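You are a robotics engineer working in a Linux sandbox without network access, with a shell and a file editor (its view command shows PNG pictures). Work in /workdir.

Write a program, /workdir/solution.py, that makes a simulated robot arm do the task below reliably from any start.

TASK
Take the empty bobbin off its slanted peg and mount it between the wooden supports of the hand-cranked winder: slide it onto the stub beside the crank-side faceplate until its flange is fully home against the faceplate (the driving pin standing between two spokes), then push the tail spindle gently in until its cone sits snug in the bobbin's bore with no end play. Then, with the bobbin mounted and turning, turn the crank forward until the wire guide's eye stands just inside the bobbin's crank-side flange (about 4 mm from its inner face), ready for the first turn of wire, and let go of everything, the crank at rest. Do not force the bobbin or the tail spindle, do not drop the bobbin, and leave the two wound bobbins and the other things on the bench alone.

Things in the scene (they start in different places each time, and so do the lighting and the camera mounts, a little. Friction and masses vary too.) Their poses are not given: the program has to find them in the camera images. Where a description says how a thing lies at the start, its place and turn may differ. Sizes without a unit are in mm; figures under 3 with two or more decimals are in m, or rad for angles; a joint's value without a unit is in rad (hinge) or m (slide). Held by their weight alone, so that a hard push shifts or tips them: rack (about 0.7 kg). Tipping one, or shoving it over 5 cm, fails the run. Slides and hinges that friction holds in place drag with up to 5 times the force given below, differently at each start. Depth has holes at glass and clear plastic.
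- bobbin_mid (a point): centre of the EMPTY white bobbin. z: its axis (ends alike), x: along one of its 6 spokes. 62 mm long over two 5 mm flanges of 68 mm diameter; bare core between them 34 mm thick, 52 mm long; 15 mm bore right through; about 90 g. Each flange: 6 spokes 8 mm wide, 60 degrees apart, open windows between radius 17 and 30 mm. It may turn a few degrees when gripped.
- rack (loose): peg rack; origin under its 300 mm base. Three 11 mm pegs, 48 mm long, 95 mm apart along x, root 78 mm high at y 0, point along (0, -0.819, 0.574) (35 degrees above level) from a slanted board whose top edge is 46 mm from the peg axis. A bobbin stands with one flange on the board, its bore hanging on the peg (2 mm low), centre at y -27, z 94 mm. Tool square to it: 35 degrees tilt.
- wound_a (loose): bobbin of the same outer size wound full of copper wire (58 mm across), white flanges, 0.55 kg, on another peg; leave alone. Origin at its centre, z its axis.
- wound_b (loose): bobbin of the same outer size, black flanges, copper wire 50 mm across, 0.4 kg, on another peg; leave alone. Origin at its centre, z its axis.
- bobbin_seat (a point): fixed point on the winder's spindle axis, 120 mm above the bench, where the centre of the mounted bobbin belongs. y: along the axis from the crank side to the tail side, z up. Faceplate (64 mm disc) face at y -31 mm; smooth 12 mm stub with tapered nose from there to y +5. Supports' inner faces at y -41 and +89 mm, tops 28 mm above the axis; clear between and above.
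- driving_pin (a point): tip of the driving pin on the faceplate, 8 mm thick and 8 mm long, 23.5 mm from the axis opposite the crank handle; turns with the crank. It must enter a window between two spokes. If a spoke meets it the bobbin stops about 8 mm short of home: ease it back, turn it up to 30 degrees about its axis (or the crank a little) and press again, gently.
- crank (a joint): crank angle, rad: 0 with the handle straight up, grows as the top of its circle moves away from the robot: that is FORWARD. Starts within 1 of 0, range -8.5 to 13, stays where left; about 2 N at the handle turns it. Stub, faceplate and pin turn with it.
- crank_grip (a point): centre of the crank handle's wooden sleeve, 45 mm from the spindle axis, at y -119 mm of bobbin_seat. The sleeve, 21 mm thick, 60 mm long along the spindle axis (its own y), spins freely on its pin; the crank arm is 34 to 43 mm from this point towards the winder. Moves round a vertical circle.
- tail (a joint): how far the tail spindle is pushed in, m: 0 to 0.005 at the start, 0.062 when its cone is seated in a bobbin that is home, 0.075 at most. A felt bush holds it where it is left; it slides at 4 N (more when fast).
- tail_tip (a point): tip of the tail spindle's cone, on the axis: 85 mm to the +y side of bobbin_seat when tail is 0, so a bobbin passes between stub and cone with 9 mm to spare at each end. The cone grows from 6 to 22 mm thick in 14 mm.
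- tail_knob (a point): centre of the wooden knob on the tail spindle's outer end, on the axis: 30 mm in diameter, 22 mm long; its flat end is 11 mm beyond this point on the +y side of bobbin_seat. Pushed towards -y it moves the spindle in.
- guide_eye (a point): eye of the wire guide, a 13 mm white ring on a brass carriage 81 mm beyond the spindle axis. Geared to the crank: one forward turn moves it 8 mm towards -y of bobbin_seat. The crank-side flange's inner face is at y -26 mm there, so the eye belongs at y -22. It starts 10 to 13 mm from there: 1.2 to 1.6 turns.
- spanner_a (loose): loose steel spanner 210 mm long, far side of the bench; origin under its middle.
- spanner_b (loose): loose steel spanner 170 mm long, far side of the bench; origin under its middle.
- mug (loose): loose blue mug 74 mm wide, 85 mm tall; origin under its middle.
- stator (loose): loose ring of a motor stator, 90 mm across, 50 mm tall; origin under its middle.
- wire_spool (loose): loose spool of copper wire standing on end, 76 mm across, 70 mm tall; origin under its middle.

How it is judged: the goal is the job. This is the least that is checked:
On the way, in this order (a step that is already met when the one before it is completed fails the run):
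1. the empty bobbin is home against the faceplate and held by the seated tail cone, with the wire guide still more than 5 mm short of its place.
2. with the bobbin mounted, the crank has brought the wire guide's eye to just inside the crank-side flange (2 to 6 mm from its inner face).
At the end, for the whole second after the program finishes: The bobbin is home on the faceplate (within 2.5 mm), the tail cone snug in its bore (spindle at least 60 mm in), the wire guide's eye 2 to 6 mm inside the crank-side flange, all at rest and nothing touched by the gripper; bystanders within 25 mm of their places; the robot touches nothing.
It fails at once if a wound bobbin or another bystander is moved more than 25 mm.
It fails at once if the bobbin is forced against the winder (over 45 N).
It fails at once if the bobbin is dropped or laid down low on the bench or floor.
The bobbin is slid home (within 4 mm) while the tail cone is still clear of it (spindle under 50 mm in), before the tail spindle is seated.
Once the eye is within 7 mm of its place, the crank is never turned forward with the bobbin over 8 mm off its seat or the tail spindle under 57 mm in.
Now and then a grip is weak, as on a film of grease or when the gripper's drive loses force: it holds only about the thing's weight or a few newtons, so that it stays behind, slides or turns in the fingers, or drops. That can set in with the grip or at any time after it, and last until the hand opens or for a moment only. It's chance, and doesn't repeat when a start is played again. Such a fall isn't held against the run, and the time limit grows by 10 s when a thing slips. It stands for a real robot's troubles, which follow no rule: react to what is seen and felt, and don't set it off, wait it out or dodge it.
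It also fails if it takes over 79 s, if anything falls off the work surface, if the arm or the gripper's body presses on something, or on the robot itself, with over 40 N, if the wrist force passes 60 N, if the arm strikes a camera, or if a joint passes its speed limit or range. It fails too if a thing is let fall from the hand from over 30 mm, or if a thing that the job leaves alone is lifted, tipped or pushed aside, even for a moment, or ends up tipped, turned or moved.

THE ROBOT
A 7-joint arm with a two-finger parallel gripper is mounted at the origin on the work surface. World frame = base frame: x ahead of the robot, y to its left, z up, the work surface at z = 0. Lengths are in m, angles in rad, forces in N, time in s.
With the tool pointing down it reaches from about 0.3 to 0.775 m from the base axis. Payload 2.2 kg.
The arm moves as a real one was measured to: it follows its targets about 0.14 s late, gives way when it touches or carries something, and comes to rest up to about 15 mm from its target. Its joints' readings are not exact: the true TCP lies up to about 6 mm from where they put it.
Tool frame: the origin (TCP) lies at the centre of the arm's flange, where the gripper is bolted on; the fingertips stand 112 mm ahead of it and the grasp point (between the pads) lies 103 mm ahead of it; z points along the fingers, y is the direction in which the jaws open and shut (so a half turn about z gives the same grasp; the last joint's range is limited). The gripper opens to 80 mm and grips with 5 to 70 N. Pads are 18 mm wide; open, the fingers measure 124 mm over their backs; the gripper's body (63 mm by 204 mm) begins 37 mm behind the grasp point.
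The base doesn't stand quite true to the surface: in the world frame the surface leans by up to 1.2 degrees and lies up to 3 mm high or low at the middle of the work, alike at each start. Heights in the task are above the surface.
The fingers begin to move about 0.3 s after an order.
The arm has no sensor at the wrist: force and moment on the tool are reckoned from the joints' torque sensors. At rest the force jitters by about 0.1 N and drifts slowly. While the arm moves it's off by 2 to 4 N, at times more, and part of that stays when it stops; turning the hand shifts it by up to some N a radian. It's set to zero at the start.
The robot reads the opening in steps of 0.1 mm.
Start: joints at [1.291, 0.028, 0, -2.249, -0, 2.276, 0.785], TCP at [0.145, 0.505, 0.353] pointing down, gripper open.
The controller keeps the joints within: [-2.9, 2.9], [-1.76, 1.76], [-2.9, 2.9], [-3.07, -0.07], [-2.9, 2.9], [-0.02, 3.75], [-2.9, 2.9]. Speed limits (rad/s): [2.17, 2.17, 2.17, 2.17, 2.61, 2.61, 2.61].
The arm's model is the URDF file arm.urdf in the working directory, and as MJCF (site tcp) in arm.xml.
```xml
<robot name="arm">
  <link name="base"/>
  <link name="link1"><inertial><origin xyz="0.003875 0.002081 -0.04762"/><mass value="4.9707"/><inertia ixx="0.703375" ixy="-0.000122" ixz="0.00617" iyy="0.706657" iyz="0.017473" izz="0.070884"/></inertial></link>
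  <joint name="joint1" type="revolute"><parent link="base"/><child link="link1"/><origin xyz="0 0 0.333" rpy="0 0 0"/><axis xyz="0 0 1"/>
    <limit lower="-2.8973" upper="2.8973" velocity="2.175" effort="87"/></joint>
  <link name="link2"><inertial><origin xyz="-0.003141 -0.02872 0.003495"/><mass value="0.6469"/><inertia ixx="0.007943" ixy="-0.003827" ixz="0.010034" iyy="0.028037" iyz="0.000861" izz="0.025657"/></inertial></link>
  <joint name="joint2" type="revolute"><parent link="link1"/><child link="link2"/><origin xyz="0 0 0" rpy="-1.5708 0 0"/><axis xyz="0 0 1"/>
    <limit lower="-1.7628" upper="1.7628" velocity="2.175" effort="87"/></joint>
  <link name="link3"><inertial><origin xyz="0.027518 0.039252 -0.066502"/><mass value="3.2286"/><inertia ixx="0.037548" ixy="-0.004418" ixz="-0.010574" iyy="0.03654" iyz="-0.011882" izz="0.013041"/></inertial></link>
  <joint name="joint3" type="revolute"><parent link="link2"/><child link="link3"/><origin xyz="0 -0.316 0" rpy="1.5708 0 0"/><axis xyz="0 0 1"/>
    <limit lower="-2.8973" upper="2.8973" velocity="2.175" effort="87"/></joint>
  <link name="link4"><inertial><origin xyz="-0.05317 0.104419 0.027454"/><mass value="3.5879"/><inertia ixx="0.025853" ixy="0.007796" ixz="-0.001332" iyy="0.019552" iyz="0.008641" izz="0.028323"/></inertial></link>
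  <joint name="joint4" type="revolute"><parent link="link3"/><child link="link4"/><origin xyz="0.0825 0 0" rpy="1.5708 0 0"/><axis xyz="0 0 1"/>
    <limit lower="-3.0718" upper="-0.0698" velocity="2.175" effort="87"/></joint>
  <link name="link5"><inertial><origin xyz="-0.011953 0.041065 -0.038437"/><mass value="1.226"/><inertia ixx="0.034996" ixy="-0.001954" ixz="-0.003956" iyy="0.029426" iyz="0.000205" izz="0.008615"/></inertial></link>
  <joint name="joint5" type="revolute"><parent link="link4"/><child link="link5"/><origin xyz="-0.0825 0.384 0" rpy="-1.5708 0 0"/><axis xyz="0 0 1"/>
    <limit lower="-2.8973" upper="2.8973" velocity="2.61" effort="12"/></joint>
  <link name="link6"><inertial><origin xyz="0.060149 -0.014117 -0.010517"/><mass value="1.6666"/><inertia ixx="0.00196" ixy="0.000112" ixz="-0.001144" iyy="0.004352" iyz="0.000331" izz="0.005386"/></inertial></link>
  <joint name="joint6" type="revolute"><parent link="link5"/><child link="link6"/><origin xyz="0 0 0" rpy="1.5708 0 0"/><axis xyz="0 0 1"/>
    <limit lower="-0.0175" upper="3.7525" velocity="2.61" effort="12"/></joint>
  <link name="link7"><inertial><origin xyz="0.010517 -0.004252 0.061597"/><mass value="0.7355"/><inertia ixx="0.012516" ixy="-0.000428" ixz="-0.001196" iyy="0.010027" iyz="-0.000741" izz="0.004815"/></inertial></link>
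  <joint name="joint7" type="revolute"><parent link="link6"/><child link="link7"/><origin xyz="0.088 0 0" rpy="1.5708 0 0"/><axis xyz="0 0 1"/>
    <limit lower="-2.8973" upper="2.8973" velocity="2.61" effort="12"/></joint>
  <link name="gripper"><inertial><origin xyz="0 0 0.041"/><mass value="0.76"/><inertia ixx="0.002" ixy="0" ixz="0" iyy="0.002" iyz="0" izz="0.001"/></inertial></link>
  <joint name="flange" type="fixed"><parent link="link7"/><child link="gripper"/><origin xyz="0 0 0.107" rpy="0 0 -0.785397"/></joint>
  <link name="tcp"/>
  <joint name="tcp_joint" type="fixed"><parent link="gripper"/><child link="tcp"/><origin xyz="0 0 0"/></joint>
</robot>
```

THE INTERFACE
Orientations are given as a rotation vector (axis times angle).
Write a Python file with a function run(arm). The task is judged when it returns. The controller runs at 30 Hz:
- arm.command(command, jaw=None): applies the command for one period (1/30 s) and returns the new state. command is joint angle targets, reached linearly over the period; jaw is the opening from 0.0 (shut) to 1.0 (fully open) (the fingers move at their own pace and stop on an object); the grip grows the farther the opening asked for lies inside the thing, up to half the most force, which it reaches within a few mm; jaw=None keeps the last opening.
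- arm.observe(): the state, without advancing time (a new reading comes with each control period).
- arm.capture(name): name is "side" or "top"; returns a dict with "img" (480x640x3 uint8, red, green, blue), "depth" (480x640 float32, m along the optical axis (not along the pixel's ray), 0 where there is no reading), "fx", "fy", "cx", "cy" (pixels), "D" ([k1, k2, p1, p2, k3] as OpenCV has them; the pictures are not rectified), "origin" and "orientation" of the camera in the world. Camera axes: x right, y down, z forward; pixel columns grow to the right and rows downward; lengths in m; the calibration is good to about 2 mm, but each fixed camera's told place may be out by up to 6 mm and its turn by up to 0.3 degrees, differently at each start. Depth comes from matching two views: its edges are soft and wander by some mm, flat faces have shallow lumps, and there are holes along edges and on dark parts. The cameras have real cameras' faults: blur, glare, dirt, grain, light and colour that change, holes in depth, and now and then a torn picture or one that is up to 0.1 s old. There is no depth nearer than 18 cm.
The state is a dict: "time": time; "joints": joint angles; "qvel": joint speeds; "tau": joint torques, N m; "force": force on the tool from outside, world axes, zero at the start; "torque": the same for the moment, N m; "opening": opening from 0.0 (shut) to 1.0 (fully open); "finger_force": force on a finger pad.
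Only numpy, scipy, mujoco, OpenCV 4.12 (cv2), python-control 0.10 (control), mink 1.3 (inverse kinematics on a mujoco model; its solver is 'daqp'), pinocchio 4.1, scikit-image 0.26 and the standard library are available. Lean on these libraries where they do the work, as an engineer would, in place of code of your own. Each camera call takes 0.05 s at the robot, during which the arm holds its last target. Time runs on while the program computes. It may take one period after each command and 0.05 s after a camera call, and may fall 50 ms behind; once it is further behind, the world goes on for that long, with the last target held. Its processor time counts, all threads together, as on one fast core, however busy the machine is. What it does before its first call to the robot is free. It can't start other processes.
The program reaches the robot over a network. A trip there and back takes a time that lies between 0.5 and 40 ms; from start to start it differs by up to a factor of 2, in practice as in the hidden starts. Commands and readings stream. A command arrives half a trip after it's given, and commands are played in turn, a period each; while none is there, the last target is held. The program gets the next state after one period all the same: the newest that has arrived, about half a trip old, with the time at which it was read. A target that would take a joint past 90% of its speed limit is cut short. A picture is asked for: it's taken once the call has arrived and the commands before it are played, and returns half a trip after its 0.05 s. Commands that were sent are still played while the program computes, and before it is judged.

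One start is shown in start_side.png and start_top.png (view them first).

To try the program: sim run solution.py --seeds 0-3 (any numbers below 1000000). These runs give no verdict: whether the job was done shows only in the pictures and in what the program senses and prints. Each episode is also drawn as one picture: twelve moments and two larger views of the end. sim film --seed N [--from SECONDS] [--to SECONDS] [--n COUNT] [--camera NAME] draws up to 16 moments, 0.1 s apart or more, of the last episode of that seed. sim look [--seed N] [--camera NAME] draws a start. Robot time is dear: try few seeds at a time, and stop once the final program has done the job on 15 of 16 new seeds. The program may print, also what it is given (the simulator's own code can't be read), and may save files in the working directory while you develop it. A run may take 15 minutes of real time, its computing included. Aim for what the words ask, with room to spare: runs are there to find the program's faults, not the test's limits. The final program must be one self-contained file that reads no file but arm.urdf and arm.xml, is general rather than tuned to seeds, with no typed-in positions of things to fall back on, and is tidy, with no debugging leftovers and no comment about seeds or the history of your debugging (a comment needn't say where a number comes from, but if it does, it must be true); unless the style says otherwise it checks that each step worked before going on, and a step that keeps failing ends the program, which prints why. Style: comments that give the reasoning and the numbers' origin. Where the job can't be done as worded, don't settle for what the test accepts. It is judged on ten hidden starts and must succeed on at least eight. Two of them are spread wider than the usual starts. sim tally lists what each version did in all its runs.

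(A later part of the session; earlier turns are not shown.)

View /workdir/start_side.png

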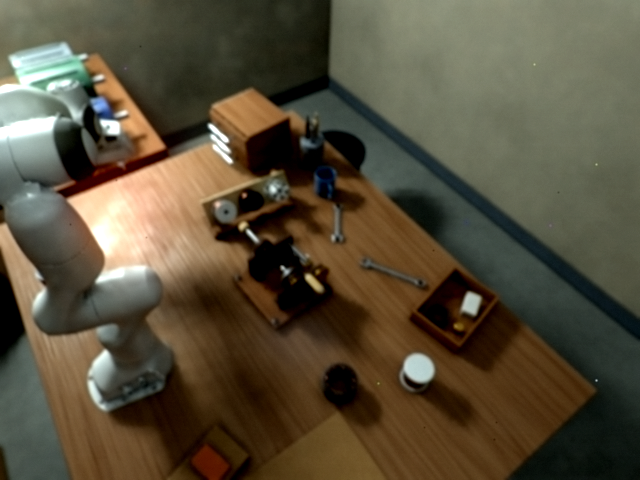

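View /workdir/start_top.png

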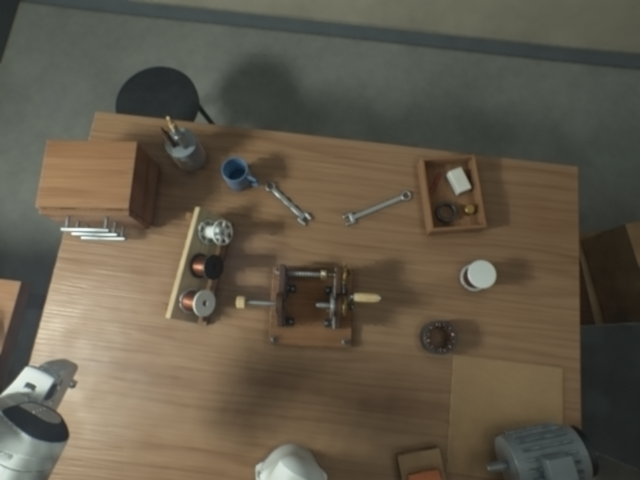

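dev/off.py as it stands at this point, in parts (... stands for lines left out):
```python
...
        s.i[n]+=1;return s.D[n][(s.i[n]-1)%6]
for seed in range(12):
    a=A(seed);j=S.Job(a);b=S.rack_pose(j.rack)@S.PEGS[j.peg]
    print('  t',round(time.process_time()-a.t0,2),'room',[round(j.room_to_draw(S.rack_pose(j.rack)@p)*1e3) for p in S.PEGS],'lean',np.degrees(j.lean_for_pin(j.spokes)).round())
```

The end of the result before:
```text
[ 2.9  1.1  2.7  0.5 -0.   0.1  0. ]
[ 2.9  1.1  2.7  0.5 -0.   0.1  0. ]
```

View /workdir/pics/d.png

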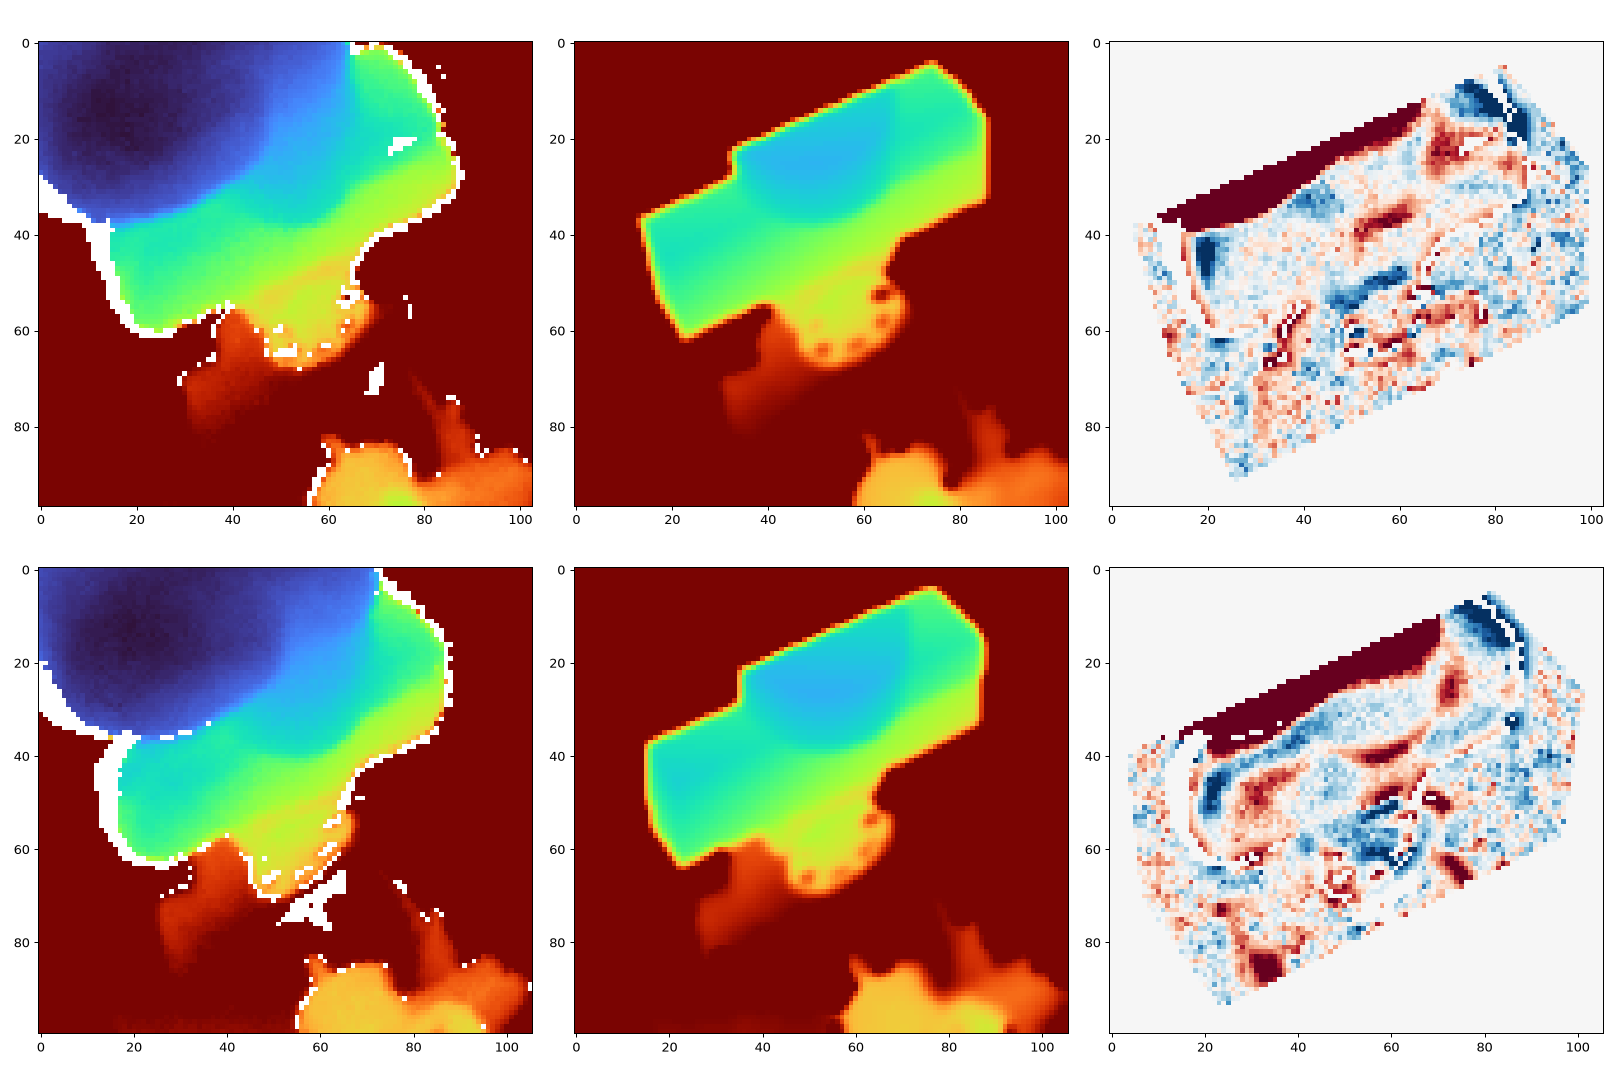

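```bash
cd /workdir; python - <<'E'
s=open('solution.py').read()
def rep(a,b,n=1):
    global s
    assert s.count(a)>=1,a
    s=s.replace(a,b)
# servo timing
rep('''self.path = [np.array(self.state["joints"])] * 3''','''self.path = [np.array(self.state["joints"])] * 4''')
rep('''        oldest, older, last = self.path
        self.configuration.update(last)
        self.stay.set_target(last)
''','''        oldest, older, last, q = self.path
        self.configuration.update(q)
        self.stay.set_target(q)
''')
rep('''        q = last + np.clip(self.configuration.q - last, -1.7 * DT, 1.7 * DT)
        self.path = [older, last, q]
        speed, acceleration = (q - last) / DT, (q - 2 * last + older) / DT ** 2
''','''        # The path is played one period late, so that its speed and acceleration are known on time.
        ahead = q + np.clip(self.configuration.q - q, -1.7 * DT, 1.7 * DT)
        self.path = [older, last, q, ahead]
        speed, acceleration = (ahead - last) / (2 * DT), (ahead - 2 * q + last) / DT ** 2
''')
rep('kept to 0.9 m/s^2','kept to 0.6 m/s^2');rep('5.77 * length / 0.9','5.77 * length / 0.6')
rep('''    def step(self, target,''','''    def unload(self, wrench):
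        """After a push: go back to the integral that the free arm needed, and let the force die down."""
        self.wrench = wrench
        self.relax()
        self.hold(0.2)

    def step(self, target,''')
rep('''    def holds(self, thickness):
        return abs(self.gap - thickness) < 3
''','''    def holds(self, thickness):
        return abs(self.gap - thickness) < 3

    @property
    def firm(self):
        """A full grip reads 35 N."""
        return self.state["finger_force"] > 20
''')
rep('''    def __init__(self, camera, T, bounds, against_first=False):''','''    def __init__(self, camera, T, bounds, backdrop=()):
        """Scenes are rendered in front of the bench and `backdrop`; if that is None, of the first picture."""''')
rep('''        self.behind = camera.first[window].astype(float) if against_first else -self.origin[2] / rays[..., 2]

    def render(self, scene):
''','''        self.behind = camera.first[window].astype(float) if backdrop is None else -self.origin[2] / rays[..., 2]
        self.behind = self.cast(backdrop or [])

    def cast(self, scene):
''')
rep('''        return cv2.GaussianBlur(image, (0, 0), self.BLUR)
''','''        return image

    def render(self, scene):
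        return cv2.GaussianBlur(self.cast(scene), (0, 0), self.BLUR)
''')
rep('''def rack_scene(x, empty=None, spokes=0):
    T = rack_pose(x)
    return [(RACK, T, [])] + [(EMPTY if i == empty else WOUND, T @ peg @ turn(y=spokes), [])
                              for i, peg in enumerate(PEGS)]
''','''def rack_scene(x, without=None):
    T = rack_pose(x)
    return [(RACK, T, [])] + [(WOUND, T @ peg, []) for i, peg in enumerate(PEGS) if i != without]
''')
i=s.index('# ------------------------------------------------------------------ the job')
s=s[:i]+'''# ------------------------------------------------------------------ the job

CLEAR = 0.23  # height of the grasp point for crossing; the crank handle, the tallest thing, reaches 0.176

# The crank starts within 1 rad of 0 and the eye then 10 to 13 mm from its place at y = -22 mm.
# As they are geared, that puts the eye near -10.5 mm at crank 0; the pictures gave -10.3.
EYE_AT_ZERO = -10.3 * MM
EYE_PER_RAD = -8 * MM / (2 * np.pi)
CRANK_GOAL = (-22 * MM - EYE_AT_ZERO) / EYE_PER_RAD
TAIL_SEATED = 62 * MM

# The grip on the core: 3 mm outwards, so that the gripper's body clears the rack's board,
# and 3 mm shallow, so that it passes 6 mm over the wound bobbins.
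ON_CORE = shift(0, -3, 3) @ DOWN
CORE_GAP = 56  # mm; opened no wider, the fingers' backs stay clear of the neighbours' flanges

# How far the hand may lean about the spindle to offer the pin a window. Further back the
# wrist nears its singularity; further forward the gripper's body nears the guide's eye.
LEAN_BACK, LEAN_FORWARD = -9 * DEG, 16 * DEG
LEAN_MIDDLE = (LEAN_BACK + LEAN_FORWARD) / 2


class Lost(Exception):
    """The bobbin is not in the hand."""


def eye_at(crank):
    return EYE_AT_ZERO + EYE_PER_RAD * crank


class Job:
    """What is known of the scene, and the steps of the job.

    The bobbin's frame has y along its axis and z towards the hand that takes it; its
    spokes stand at the angle `spokes` in that frame. `held` is that frame in the hand.
    """

    def __init__(self, arm):
        winder_finder = Finder("winder", [(Shape(WINDER_FRAME + TAIL), shift(z=120), [])], 44,
                               np.arange(-45, 46, 5) * DEG)
        rack_finder = Finder("rack", rack_scene([0, 0, 0]), 36, np.arange(-75, 76, 5) * DEG)
        self.hand = Hand(arm)
        self.cameras = self.top, self.side = Camera(arm, "top"), Camera(arm, "side")
        heights = Finder.height_map(self.top)
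        self.survey(winder_finder.find(heights), rack_finder.find(heights))
        self.inwards = -self.seat[:3, 1]
        self.held = inv(ON_CORE)

    # ---- looking

    def survey(self, winder, rack):
        """Fit winder and rack in each camera, bring the cameras to agree, find the empty bobbin."""
        def winder_scene(x):
            return [(WINDER, seat_pose(x), [x[3], x[4], eye_at(x[3])])]

        patches = [Patch(self.top, seat_pose(winder), WINDER_BOUNDS)]
        winder = best(patches, winder_scene, [np.r_[winder, crank, 0.002] for crank in np.arange(-1.2, 1.3, 0.2)])
        winders, racks = [], []
        for camera in self.cameras:
            winder = fit([Patch(camera, seat_pose(winder), WINDER_BOUNDS)], winder_scene, winder,
                         [0.002, 0.002, 0.015, 0.05, 0.002], (3, 1.5, 0, 0))
            rack = fit([Patch(camera, rack_pose(rack), RACK_BOUNDS)], rack_scene, rack, [0.002, 0.002, 0.015])
            winders.append(winder)
            racks.append(rack)
        winder, rack = np.mean(winders, 0), np.mean(racks, 0)

        def between(winder, rack):
            x, y = rack[:2] - winder[:2]
            return rack_pose([*(rack[:2] + winder[:2]) / 2, np.arctan2(y, x)])

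        for camera, *own in zip(self.cameras, winders, racks):
            camera.T = between(winder, rack) @ inv(between(*own)) @ camera.T
        bases = [camera.T @ inv(camera.told) for camera in self.cameras]
        self.hand.correct(pose(np.mean([T[:3, 3] for T in bases], 0),
                               np.mean([mink.SO3.from_matrix(T[:3, :3]).log() for T in bases], 0)))
        self.seat, self.crank, self.tail = seat_pose(winder), winder[3], np.clip(winder[4], 0, 0.005)
        self.rack = rack

        def with_empty(peg, spokes):
            return rack_scene(rack, peg) + [(EMPTY, rack_pose(rack) @ PEGS[peg] @ turn(y=spokes), [])]

        patches = [Patch(camera, rack_pose(rack), RACK_BOUNDS) for camera in self.cameras]
        self.peg, spokes = best(patches, lambda x: with_empty(*x),
                                itertools.product(range(3), np.arange(0, 60, 15) * DEG))
        self.spokes = fit(patches, lambda x: with_empty(self.peg, x[0]), [spokes], [0.1], (0, 0))[0]
        self.on_peg = rack_pose(rack) @ PEGS[self.peg]
        print("DBG survey", np.round(winder * [1e3, 1e3, 57.3, 57.3, 1e3]), np.round(rack * [1e3, 1e3, 57.3]), self.peg, np.degrees(self.spokes).round(), "room", self.room_to_draw(), "behind", self.heights_behind_knob())

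    def look(self, cameras):
        self.hand.hold(0.3)
        for camera in cameras:
            camera.look(3 if len(cameras) > 1 else 4)
        self.hand.state = self.hand.arm.observe()

    def find_hand(self, cameras):
        """Correct the arm's idea of where its hand is to what the cameras see."""
        self.look(cameras)
        T, fingers = self.hand.now, [self.hand.gap / 2 * MM] * 2
        patches = [Patch(camera, T, GRIPPER_BOUNDS, None) for camera in cameras]
        offset = fit(patches, lambda x: [(GRIPPER, pose(x) @ T, fingers)], np.zeros(3), [0.002] * 3, (3, 1.5, 0, 0))
        print("DBG hand", self.hand.state["time"], np.round(offset / MM, 1))
        if np.linalg.norm(offset) > 0.025:
            raise Failed("the cameras do not see the hand where it should be")
        self.hand.correct(pose(offset))

    def find_held_bobbin(self, cameras, backdrop):
        """Measure how the bobbin sits in the hand. Returns how far it has moved there.

        Between the pads it can only slide, pitch and spin. Its spokes show well only when
        both cameras face its flange, as at the rack.
        """
        self.look(cameras)
        if not self.hand.holds(34):
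            raise Lost
        T, fingers, before = self.hand.now, [self.hand.gap / 2 * MM] * 2, self.held
        patches = [Patch(camera, T, [(-55, 60), (-125, 125), (-98, 60)], backdrop) for camera in cameras]

        def in_hand(x):
            return pose([x[0], 0, x[1]]) @ before @ turn(x=x[2])

        def scene(x, spokes=self.spokes):
            return [(GRIPPER, T, fingers), (EMPTY, T @ in_hand(x) @ turn(y=spokes), [])]

        offset = fit(patches, lambda x: [(shape, pose(x) @ at, joints) for shape, at, joints in scene(np.zeros(3))],
                     np.zeros(3), [0.002] * 3, (2.5, 0))
        T = pose(offset) @ T
        self.hand.correct(pose(offset))
        x = best(patches, scene, itertools.product((-0.01, 0, 0.01), (0, 0.005), (-0.3, -0.15, 0, 0.15, 0.3)))
        x = fit(patches, scene, x, [0.002, 0.002, 0.05], (1.5, 0, 0))
        self.held = in_hand(x)
        if len(cameras) > 1:
            spokes = best(patches, lambda a: scene(x, a), self.spokes + np.arange(-24, 25, 12) * DEG)
            self.spokes = fit(patches, lambda a: scene(x, a[0]), [spokes], [0.1], (0,))[0]
        print("DBG held", self.hand.state["time"], np.round(offset / MM, 1), np.round(x * [1e3, 1e3, 57.3], 1), np.degrees(self.spokes).round(), self.hand.state["finger_force"])
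        return np.hypot(x[0], x[1])

    def find_on_peg(self):
        """Where on its peg the bobbin hangs in the newest pictures."""
        patches = [Patch(camera, self.on_peg, [(-50, 50), (-90, 40), (-50, 50)], rack_scene(self.rack, self.peg))
                   for camera in self.cameras]

        def scene(x):
            return [(EMPTY, self.on_peg @ pose([0, -x[0], 0], [0, x[1], 0]), [])]

        x = best(patches, scene, itertools.product(np.arange(0, 0.04, 0.008), np.arange(0, 60, 15) * DEG))
        x = fit(patches, scene, x, [0.002, 0.1], (0, 0))
        print("DBG on peg", x * [1e3, 57.3], misfit(patches, []) - misfit(patches, scene(x)))
        if misfit(patches, []) - misfit(patches, scene(x)) < 300:
            raise Failed("the bobbin has fallen")
        self.spokes = x[1]
        return self.on_peg @ pose([0, -max(x[0], 0), 0])

    def find_crank(self):
        """The crank's angle in the newest pictures, counted on from the last known one."""
        patches = [Patch(camera, self.seat, [(-75, 75), (-165, -75), (-70, 70)], None) for camera in self.cameras]
        for patch in patches:
            patch.behind = np.where(patch.behind < patch.bench - 0.1, patch.bench, patch.behind)

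        def scene(x):
            return [(WINDER, self.seat, [x[0], self.tail, eye_at(self.crank)])]

        start = best(patches, scene, self.crank + np.arange(-3, 3.1, 0.25)[:, None])
        self.crank = fit(patches, scene, start, [0.05], (1.5, 0))[0]
        print("DBG crank", self.hand.state["time"], np.degrees(self.crank))

    def inspect(self):
        """Stand aside and measure the bobbin's y on the spindle (0 is home), the tail spindle and the eye's y."""
        self.hand.rise(CLEAR - 0.02)
        self.hand.move(self.seat @ shift(0, KNOB_END + 15, 110) @ DOWN)
        self.look(self.cameras)
        self.find_crank()
        patches = [Patch(camera, self.seat, WINDER_BOUNDS) for camera in self.cameras]

        def scene(x):
            return [(WINDER, self.seat, [self.crank, x[1], x[2]]),
                    (EMPTY, self.seat @ pose([0, x[0], 0], [0, self.crank + SPOKE_PITCH / 2, 0]), [])]

        x = best(patches, scene, [(y, self.tail, eye_at(self.crank)) for y in np.arange(0, 0.03, 0.005)])
        x = fit(patches, scene, x, [0.002] * 3)
        print("DBG inspect", self.hand.state["time"], np.round(x / MM, 1), misfit(patches, scene(x)[:1]) - misfit(patches, scene(x)))
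        if misfit(patches, scene(x)[:1]) - misfit(patches, scene(x)) < 800:  # a bobbin there is worth about 3000
            raise Lost
        return x

    # ---- the crank

    def on_handle(self, crank):
        """The grip on the sleeve: 8 mm outwards, so that the gripper's body clears the crank's hub."""
        return self.seat @ shift(45 * np.sin(crank), -127, 45 * np.cos(crank) + 1) @ DOWN

    def turn_crank(self, goal):
        """Carry the handle round towards `goal`; the sleeve spins, so the hand stays upright."""
        hand, start = self.hand, self.crank
        hand.set_gap(48)
        hand.rise(CLEAR - 0.02)
        over = self.on_handle(start)
        over[2, 3] = CLEAR
        hand.move(over)
        self.find_hand([self.side])
        if hand.try_move(self.on_handle(start), 0.2, guard=9) and hand.grip(21):
            rest, free = hand.force, hand.wrench
            count = int((0.6 + abs(goal - start) / 1.4) / DT)
            for u in np.minimum(np.arange(1, count + 12) / count, 1):
                hand.step(self.on_handle(start + (goal - start) * u * u * (3 - 2 * u)), most=8.0)
                if not hand.holds(21) or np.linalg.norm(hand.force - rest) > 25:
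                    print("The crank handle slipped.")
                    break
                x, _, z = apply(inv(self.seat), hand.now[:3, 3])
                self.crank += wrap(np.arctan2(x, z - 1 * MM) - self.crank, 2 * np.pi)
            hand.unload(free)
        print("DBG turned", hand.state["time"], np.degrees([goal, self.crank]), hand.gap)
        hand.release(48)
        hand.rise(CLEAR)

    def lean_for_pin(self):
        """The lean that centres a window on the pin, which stands opposite the handle."""
        return LEAN_MIDDLE + wrap(self.crank - self.spokes - SPOKE_PITCH / 2 - LEAN_MIDDLE, SPOKE_PITCH)

    def pin_in_reach(self, margin):
        return LEAN_BACK + margin < self.lean_for_pin() < LEAN_FORWARD - margin

    def set_guide(self):
        """Wind forward until the eye is in its place, to 0.5 mm by the crank's angle."""
        for _ in range(4):
            self.turn_crank(CRANK_GOAL)
            bobbin, tail, eye = self.inspect()
            self.check_mounted(bobbin, tail)
            # The handle shows the angle finely; the guide, seen to about 1.5 mm, shows a lost turn.
            if abs(eye - eye_at(self.crank)) > 5 * MM:
                self.crank += 2 * np.pi * round((eye - eye_at(self.crank)) / EYE_PER_RAD / (2 * np.pi))
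            if abs(eye_at(self.crank) - eye_at(CRANK_GOAL)) < 0.5 * MM:
                return
        raise Failed("the crank would not stay at the guide's starting place")

    # ---- the bobbin

    def room_to_draw(self):
        """How far (mm) the bobbin can be drawn along its peg before it meets the tail knob."""
        angles = np.arange(0, 360, 15) * DEG
        knob = np.concatenate([np.c_[15 * np.cos(angles), np.full(len(angles), y), 15 * np.sin(angles)]
                               for y in np.linspace(KNOB_END - 22, KNOB_END, 6)]) * MM - [0, self.tail, 0]
        x, y, z = apply(inv(self.on_peg) @ self.seat, knob).T / MM
        return np.min(-y - 31, where=np.hypot(x, z) < 38, initial=1000)

    def take_bobbin(self):
        """Draw the bobbin off its peg, with the crank first turned a little if leaning cannot meet the pin."""
        hand = self.hand
        for _ in range(4):
            if not self.pin_in_reach(3 * DEG):
                self.turn_crank(self.crank - self.lean_for_pin() + LEAN_MIDDLE)
            hand.set_gap(CORE_GAP)
            hand.move(self.on_peg @ shift(z=90) @ ON_CORE)
            self.find_hand(self.cameras)
            self.find_crank()
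            bobbin = self.find_on_peg()
            if not self.pin_in_reach(-3 * DEG):
                continue
            if self.draw_off(bobbin):
                return
            print("The bobbin did not come with the hand; taking it again.")
            hand.release(CORE_GAP)
            hand.move(hand.target @ shift(z=-90))
        raise Failed("the bobbin could not be taken off its peg")

    def draw_off(self, bobbin):
        hand = self.hand
        self.held = inv(ON_CORE)
        if not (hand.try_move(bobbin @ ON_CORE, 0.13, guard=9) and hand.grip(34) and hand.firm):
            return False

        def drawn(distance):
            """Raised by 2 mm, so that the bore is centred on the peg."""
            return self.on_peg @ shift(0, -distance, 2) @ inv(self.held)

        # Half way, where the peg would still catch it, see whether it really comes along.
        hand.move(drawn(4))
        hand.move(drawn(24), 0.1)
        try:
            moved = self.find_held_bobbin(self.cameras, rack_scene(self.rack, self.peg))
        except Lost:
            return False
        if moved > 6 * MM or not hand.firm:
            hand.try_move(drawn(2), 0.1, guard=6)
            return False
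        # The peg is 48 mm long; the rest is in case the bobbin slides back in the fingers.
        if not (hand.try_move(drawn(np.clip(self.room_to_draw() - 3, 51, 66)), 0.1, guard=9)
                and hand.try_move(shift(z=85) @ hand.target, 0.2, guard=8)):
            raise Failed("the bobbin caught on something on its way off the peg")
        return True

    def bobbin_at(self, x, y, z, lean):
        """The hand's pose that puts the held bobbin there (mm from its seat)."""
        return self.seat @ shift(x, y, z) @ turn(y=lean) @ inv(self.held)

    def bobbin_now(self):
        return apply(inv(self.seat), (self.hand.now @ self.held)[:3, 3]) / MM

    def press_bobbin(self):
        """Press towards the faceplate with 8 N. Returns how far (mm) from home it stopped."""
        hand = self.hand
        hand.hold(0.2)
        free = hand.wrench
        hand.press(self.inwards, (self.bobbin_now()[1] + 16) * MM, 0.02, 8)
        short = self.bobbin_now()[1]
        print("DBG pressed", hand.state["time"], np.round(self.bobbin_now(), 1))
        hand.unload(free)
        if not hand.holds(34):
            raise Lost
        return short

    def thread_bobbin(self):
        """Lower the bobbin between stub and cone and slide it onto the stub, as far as it goes."""
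        hand = self.hand
        middle = 45 - self.tail / MM / 2
        lean = np.clip(self.lean_for_pin(), LEAN_BACK, LEAN_FORWARD)
        # After a miss look again, as the bobbin may have slipped; then feel round for the stub's nose.
        for offsets in [(0, 0)], [(0, 0)], [(0, 0), (0, 4), (0, -4), (4, 0), (-4, 0)]:
            hand.move(self.bobbin_at(0, middle, 90, lean), 0.35)
            self.find_held_bobbin([self.side], None)
            hand.move(self.bobbin_at(0, middle, 70, lean))
            if hand.try_move(self.bobbin_at(0, middle, 0, lean), 0.1, guard=8):
                for x, z in offsets:
                    hand.move(self.bobbin_at(x, self.bobbin_now()[1], z, lean))
                    short = self.press_bobbin()
                    if short < 14:  # the stub's nose stops it at 36, the pin at 8
                        return short, lean
                    hand.move(pose(-6 * MM * self.inwards) @ hand.target)
            print("The bobbin missed the stub; looking again.")
            hand.rise(self.seat[2, 3] + 0.08)
        raise Failed("the bobbin would not go onto the stub")

    def work_past_pin(self, short, lean):
        """While a spoke meets the pin, ease back, turn and press again; then let go."""
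        for other in LEAN_BACK, LEAN_MIDDLE, LEAN_FORWARD:
            if short > 4 and abs(other - lean) > 4 * DEG:
                print("A spoke met the pin; turning the bobbin.")
                self.hand.move(pose(-3 * MM * self.inwards) @ self.hand.target)
                x, y, z = self.bobbin_now()
                self.hand.move(self.bobbin_at(x, y, z, other), 0.2)
                short, lean = self.press_bobbin(), other
        self.hand.release(CORE_GAP)
        return short <= 4

    def press_home_again(self, y):
        """Take the bobbin where it hangs on the stub, leaning back, so that it can be turned further."""
        hand = self.hand
        # Its bore is 3 mm wider than the stub, so it hangs low and droops towards the tail.
        hanging = self.seat @ pose([0, y, -2.5 * MM], [-5 * DEG, 0, 0])
        grip = self.seat @ pose([0, y + 2 * MM, 0], [0, LEAN_BACK, 0]) @ ON_CORE
        hand.set_gap(CORE_GAP)
        hand.move(shift(z=90) @ grip)
        self.find_hand([self.side])
        if not (hand.try_move(grip, 0.13, guard=9) and hand.grip(34)):
            hand.release(CORE_GAP)
            return False
        self.held = inv(grip) @ hanging @ turn(y=LEAN_BACK)
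        hand.move(self.bobbin_at(0, y / MM + 1, 0, LEAN_BACK))
        return self.work_past_pin(self.press_bobbin(), LEAN_BACK)

    # ---- the tail spindle

    def heights_behind_knob(self):
        """How high the rack's things stand under the shut fingers, when these are behind the knob."""
        x, y = np.meshgrid(np.arange(-22, 23, 4), KNOB_END - self.tail / MM + np.arange(0, 32, 3))
        origin = apply(self.seat, np.array([0, KNOB_END * MM, 1]))
        rays = apply(self.seat, np.c_[x.ravel(), y.ravel(), np.zeros(x.size)] * MM) - origin
        return origin[2] - min(shape.cast(T, joints, origin, rays).min()
                               for shape, T, joints in rack_scene(self.rack, self.peg))

    def drag_tail(self, goal):
        """Move the tail spindle with the knob gripped: to draw it back, or when there is no room behind it."""
        hand = self.hand
        grip = self.seat @ shift(0, KNOB_END - 11 - self.tail / MM, 2) @ DOWN
        hand.set_gap(46)
        hand.move(shift(z=70) @ grip)
        if hand.try_move(grip, 0.13, guard=9) and hand.grip(30):
            free = hand.wrench
            hand.press(np.sign(goal - self.tail) * self.inwards, abs(goal - self.tail), 0.025, 27)
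            self.tail += (hand.now - grip)[:3, 3] @ self.inwards
            hand.unload(free)
        hand.release(46)

    def push_tail(self):
        """Push the knob with the shut fingertips until the cone seats."""
        hand = self.hand
        touch = KNOB_END + 8.5  # y of the grasp point when the fingers touch the knob, by the finger's half width

        def behind_knob(gap, z=0):
            return self.seat @ shift(0, touch + gap - self.tail / MM, 3 + z) @ DOWN

        def pushed():
            return touch * MM - apply(inv(self.seat), hand.now[:3, 3])[1]

        hand.set_gap(0)
        hand.move(behind_knob(7, 60))
        hand.wait_for_fingers()
        if not hand.try_move(behind_knob(7), 0.12, guard=9):
            return
        hand.hold(0.1)
        free, rest = hand.wrench, hand.force
        # The felt drags with up to 20 N. Get it sliding first; the seat is then felt as 7 N more.
        if not hand.press(self.inwards, max(TAIL_SEATED - 0.014 - pushed(), 0), 0.025, 27):
            print("DBG tail", hand.state["time"], pushed(), (rest - hand.force) @ self.inwards)
            hand.press(self.inwards, TAIL_SEATED + 0.008 - pushed(), 0.015, 7 if self.tail < 0.045 else 27)
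        print("DBG tail", hand.state["time"], pushed(), (rest - hand.force) @ self.inwards)
        self.tail = pushed()
        hand.unload(free)
        hand.move(behind_knob(8))

    def check_mounted(self, bobbin, tail):
        if not self.mounted(bobbin, tail):
            raise Failed(f"the bobbin is {bobbin / MM:.0f} mm off its seat, the tail spindle {tail / MM:.0f} mm in")

    @staticmethod
    def mounted(bobbin, tail):
        """A bobbin caught on the pin would be 8 mm out on both counts; each is seen to about 2 mm."""
        return (bobbin + TAIL_SEATED - tail) / 2 < 3.5 * MM

    def clamp_bobbin(self, felt_home):
        """See that the bobbin is home, pressing it again if not, and seat the tail cone in it."""
        for _ in range(7):
            bobbin, tail, _ = self.inspect()
            if self.tail > 0.045 and self.mounted(bobbin, tail) and self.tail > TAIL_SEATED - 4 * MM:
                return
            self.tail = tail if self.tail > 0.005 else self.tail
            # Until the cone lifts it the bobbin droops, and its middle stands up to 3 mm out.
            if bobbin > 6 * MM or not felt_home:
                print("The bobbin is not home; pressing it again.")
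                if self.tail > 0.035:
                    self.drag_tail(0.02)
                else:
                    felt_home = self.press_home_again(bobbin)
            elif self.heights_behind_knob() > 0.110:  # the fingertips come down to 0.114
                self.drag_tail(self.tail + 0.025)
            else:
                self.push_tail()
        raise Failed("the bobbin could not be clamped home")

    def do(self):
        try:
            self.take_bobbin()
            self.clamp_bobbin(self.work_past_pin(*self.thread_bobbin()))
            self.set_guide()
        except Lost:
            raise Failed("the bobbin has fallen")


def run(arm):
    try:
        Job(arm).do()
        print("The bobbin is mounted and the wire guide stands at its start.")
    except Failed as why:
        print("Stopped:", why)
'''
rep('''        patches = [Patch(camera, self.seat, [(-75, 75), (-165, -75), (-70, 70)], None) for camera in self.cameras]
        for patch in patches:
            patch.behind = np.where(patch.behind < patch.bench - 0.1, patch.bench, patch.behind)
''','''        patches = [Patch(camera, self.seat, [(-75, 75), (-165, -75), (-70, 70)]) for camera in self.cameras]
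''')
open('solution.py','w').write(s)
E
sed -i 's/j.room_to_draw(S.rack_pose(j.rack)@p)\*1e3/0/; s/lean_for_pin(j.spokes)/lean_for_pin()/' dev/off.py; OMP_NUM_THREADS=1 python dev/off.py | grep DBG; bash dev/go.sh 0-3
```

```text
DBG survey [ 511. -145.   -8.   50.    2.] [631. 267.   0.] 1 30.0 room 1000.0 behind -inf
DBG survey [619. -99.   7.  -4.  -2.] [570. 225.   4.] 1 28.0 room 58.57805472213053 behind -inf
DBG survey [ 513. -131.   -7.   42.    2.] [537. 257. -30.] 0 33.0 room 1000.0 behind -inf
DBG survey [ 517. -152.    1.   26.    1.] [407. 387.   3.] 0 28.0 room 1000.0 behind -inf
DBG survey [516. -57.  -7.  -3.   0.] [472. 381.  -8.] 2 31.0 room 1000.0 behind -inf
DBG survey [441. -54.  -3.  21.  -4.] [498. 241. -34.] 2 29.0 room 1000.0 behind 0.10022690645278542
DBG survey [536. -79.  -2.  43.   1.] [482. 383.   3.] 2 30.0 room 1000.0 behind -inf
DBG survey [515.  -7.  -4. -26.   4.] [517. 331.  21.] 0 29.0 room 1000.0 behind -inf
DBG survey [ 477. -137.    5.  -52.    5.] [527. 246.  -8.] 2 32.0 room 1000.0 behind -inf
DBG survey [ 593. -113.    5.  -43.   -0.] [489. 262.   6.] 1 28.0 room 1000.0 behind -inf
DBG survey [ 541. -182.   -1.  -38.    1.] [488. 211.  -3.] 2 31.0 room 1000.0 behind -inf
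DBG survey [ 563. -158.   -7.   46.    0.] [546. 293. -32.] 1 32.0 room 1000.0 behind -inf
seed 0: ran (67.5 s, 2.4 s of it while the program computed)
  peaks (forces smoothed over 0.04 s; joint_speed as a share of its limit): {'wrist_N': 19.78, 'joint_speed': 0.49}
  printed:
    DBG survey [ 511. -145.   -8.   49.    1.] [631. 267.   0.] 1 28.0 room 1000.0 behind -inf
    DBG hand 5.7833 [ 1.9  4.2 -1.4]
    DBG turned 8.75 [61.2750801  60.57515288] 20.22360248447205
    DBG hand 13.675 [-2.7 -0.3 -2.3]
    DBG crank 13.675 59.566446991446576
    DBG on peg [-0.40929257 29.22793339] 3353.955584069711
    DBG held 17.1083 [-0.5  0.7  0.8] [1.2 2.  2.5] 28.0 34.84378262422979
    DBG held 21.4167 [ 0.5 -0.1  3.3] [-2.6  4.1 -3.5] 28.0 34.842097086366266
    DBG pressed 26.4333 [-1.1 -1.3 -0.5]
    DBG crank 30.4917 58.28913215699316
    DBG inspect 30.4917 [  6.3   3.2 -12.7] 3307.902898517288
    The bobbin is not home; pressing it again.
    DBG hand 32.6583 [ 1.1  0.2 -1.7]
    DBG pressed 36.0583 [-0.2  2.1  0.1]
    DBG crank 40.1167 58.512804804457474
    DBG inspect 40.1167 [  1.    2.8 -11.7] 3373.209473079267
    DBG tail 45.2583 0.04864267845914061 12.635788773894893
    DBG tail 46.4583 0.0618152394348403 20.333452934692357
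    DBG crank 49.3167 59.48348905370608
    DBG inspect 49.3167 [  0.6  61.8 -12.2] 3500.3223992565217
    DBG hand 52.225 [ 1.5 -0.7  0.5]
    DBG turned 60.95 [526.5        527.16150645] 20.22360248447205
    DBG crank 65.8 527.4413271492555
    DBG inspect 65.8 [  0.4  62.6 -22.8] 3404.6804313342072
    The bobbin is mounted and the wire guide stands at its start.
    log 321985 end 66.1333
seed 1: ran (55.75 s, 2.34 s of it while the program computed)
  peaks (forces smoothed over 0.04 s; joint_speed as a share of its limit): {'wrist_N': 20.95, 'joint_speed': 0.49}
  printed:
    DBG survey [619. -99.   7.  -4.  -2.] [570. 225.   4.] 1 28.0 room 58.352084418724544 behind -inf
    DBG hand 4.3167 [-3.7  6.1 -5.6]
    DBG crank 4.3167 -3.1068670300908776
    DBG on peg [ 0.2124408  29.57507789] 3471.4020908522534
    DBG held 7.7917 [-0.6  0.4  0.6] [ 1.2  2.9 -0.2] 28.0 19.88199103041552
    The bobbin did not come with the hand; taking it again.
    DBG hand 11.1333 [ 0.5 -0.2 -0.1]
    DBG crank 11.1333 -3.0328784554896675
    DBG on peg [ 0.11583685 27.15216014] 3336.412320519747
    DBG held 14.6167 [-0.6  0.5  1. ] [ 0.9  3.3 -0.3] 27.0 34.92339215328684
    DBG held 18.5667 [ 1.1 -1.2  5.3] [-0.7  3.5  2. ] 27.0 13.89736718047061
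    DBG pressed 23.7833 [-0.1 -6.9  0.5]
    DBG crank 27.85 -2.9487633619533593
    DBG inspect 27.85 [ -0.7  -0.4 -11.6] 3206.7261326750267
    DBG tail 32.8833 0.04863776271565512 13.369243187256368
    DBG tail 34.2833 0.06350430725714504 20.582383364774223
    DBG crank 37.15 -3.412504376714104
    DBG inspect 37.15 [ -0.2  62.6 -11.6] 3515.9026944338075
    DBG hand 40.0167 [ 4.   1.4 -4.3]
    DBG turned 49.3167 [526.5        526.58553312] 20.114285714285714
    DBG crank 54.1833 530.4787185553802
    DBG inspect 54.1833 [ -0.   63.7 -22.6] 3448.002984342653
    The bobbin is mounted and the wire guide stands at its start.
    log 304287 end 54.3583
seed 2: ran (58.33 s, 2.08 s of it while the program computed)
  peaks (forces smoothed over 0.04 s; joint_speed as a share of its limit): {'wrist_N': 20.11, 'joint_speed': 0.58}
  printed:
    DBG survey [ 513. -131.   -7.   43.    2.] [536. 257. -30.] 0 33.0 room 1000.0 behind -inf
    DBG hand 6.0083 [6.7 7.2 2.9]
    DBG turned 9.175 [66.44979634 66.20968135] 20.114285714285714
    DBG hand 14.2417 [-4.3 -1.2 -2.4]
    DBG crank 14.2417 66.50892354004296
    DBG on peg [-0.48427145 32.69781584] 3611.0264440275755
    DBG held 17.7583 [ 0.7 -1.   0.2] [ 1.1 -0.4  2.8] 32.0 34.953799517825246
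    DBG held 22.075 [1.3 1.2 4.2] [-0.5  4.1 -0.4] 32.0 34.95362498564646
    DBG pressed 27.1167 [-0.4 -0.8  0.1]
    DBG crank 31.2167 66.14474557086632
    DBG inspect 31.2167 [  0.5   3.8 -12.8] 3512.876267439664
    DBG tail 36.225 0.047960496029963995 13.374189150982929
    DBG tail 37.4917 0.06202824173130861 20.38829484023119
    DBG crank 40.3917 64.92391410486017
    DBG inspect 40.3917 [  0.2  61.1 -12.5] 3664.2838349006197
    DBG hand 43.275 [ 2.3  1.  -1.6]
    DBG turned 51.875 [526.5        525.84896242] 20.114285714285714
    DBG crank 56.775 526.0378648705473
    DBG inspect 56.775 [  0.3  61.3 -22.8] 3537.6958394789945
    The bobbin is mounted and the wire guide stands at its start.
    log 315669 end 56.9667
seed 3: ran (59.1 s, 2.07 s of it while the program computed)
  peaks (forces smoothed over 0.04 s; joint_speed as a share of its limit): {'wrist_N': 15.95, 'joint_speed': 0.55}
  printed:
    DBG survey [ 517. -152.    1.   26.    1.] [407. 387.   3.] 0 29.0 room 1000.0 behind -inf
    DBG hand 5.6917 [2.9 2.7 1.9]
    DBG turned 8.725 [2.02787191 2.494495  ] 20.114285714285714
    DBG hand 14.0583 [-4.2 -3.2 -5.4]
    DBG crank 14.0583 0.5774532124846048
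    DBG on peg [-0.23113567 28.7680704 ] 3593.45693961281
    DBG held 17.45 [-0.1 -0.5  0.9] [2.  1.4 1.3] 30.0 34.93956462247297
    DBG held 22.4 [1.5 2.9 5. ] [-1.8  0.2 -1.4] 30.0 34.93938972009346
    DBG pressed 27.3583 [-0.3 -0.7  0.4]
    DBG crank 31.425 0.3646221858149767
    DBG inspect 31.425 [ 0.2  2.3 -9.4] 3692.0536113308044
    DBG tail 36.2583 0.048201504220965696 7.941277717783023
    DBG tail 37.4583 0.06089069141867301 15.431706118939932
    DBG crank 40.2917 1.132125775959252
    DBG inspect 40.2917 [ 0.5 62.9 -9.1] 3738.5870788511966
    DBG hand 43.2667 [3.  0.5 0. ]
    DBG turned 52.6083 [526.5        526.35912055] 20.114285714285714
    DBG crank 57.4417 528.896834816042
    DBG inspect 57.4417 [  1.1  63.5 -21.8] 3756.947428628184
    The bobbin is mounted and the wire guide stands at its start.
    log 328688 end 57.7333
seed 0 drawn, picture: /workdir/pics/film_23_0.png
seed 1 drawn, picture: /workdir/pics/film_23_1.png
seed 2 drawn, picture: /workdir/pics/film_23_2.png
seed 3 drawn, picture: /workdir/pics/film_23_3.png
4 run
```

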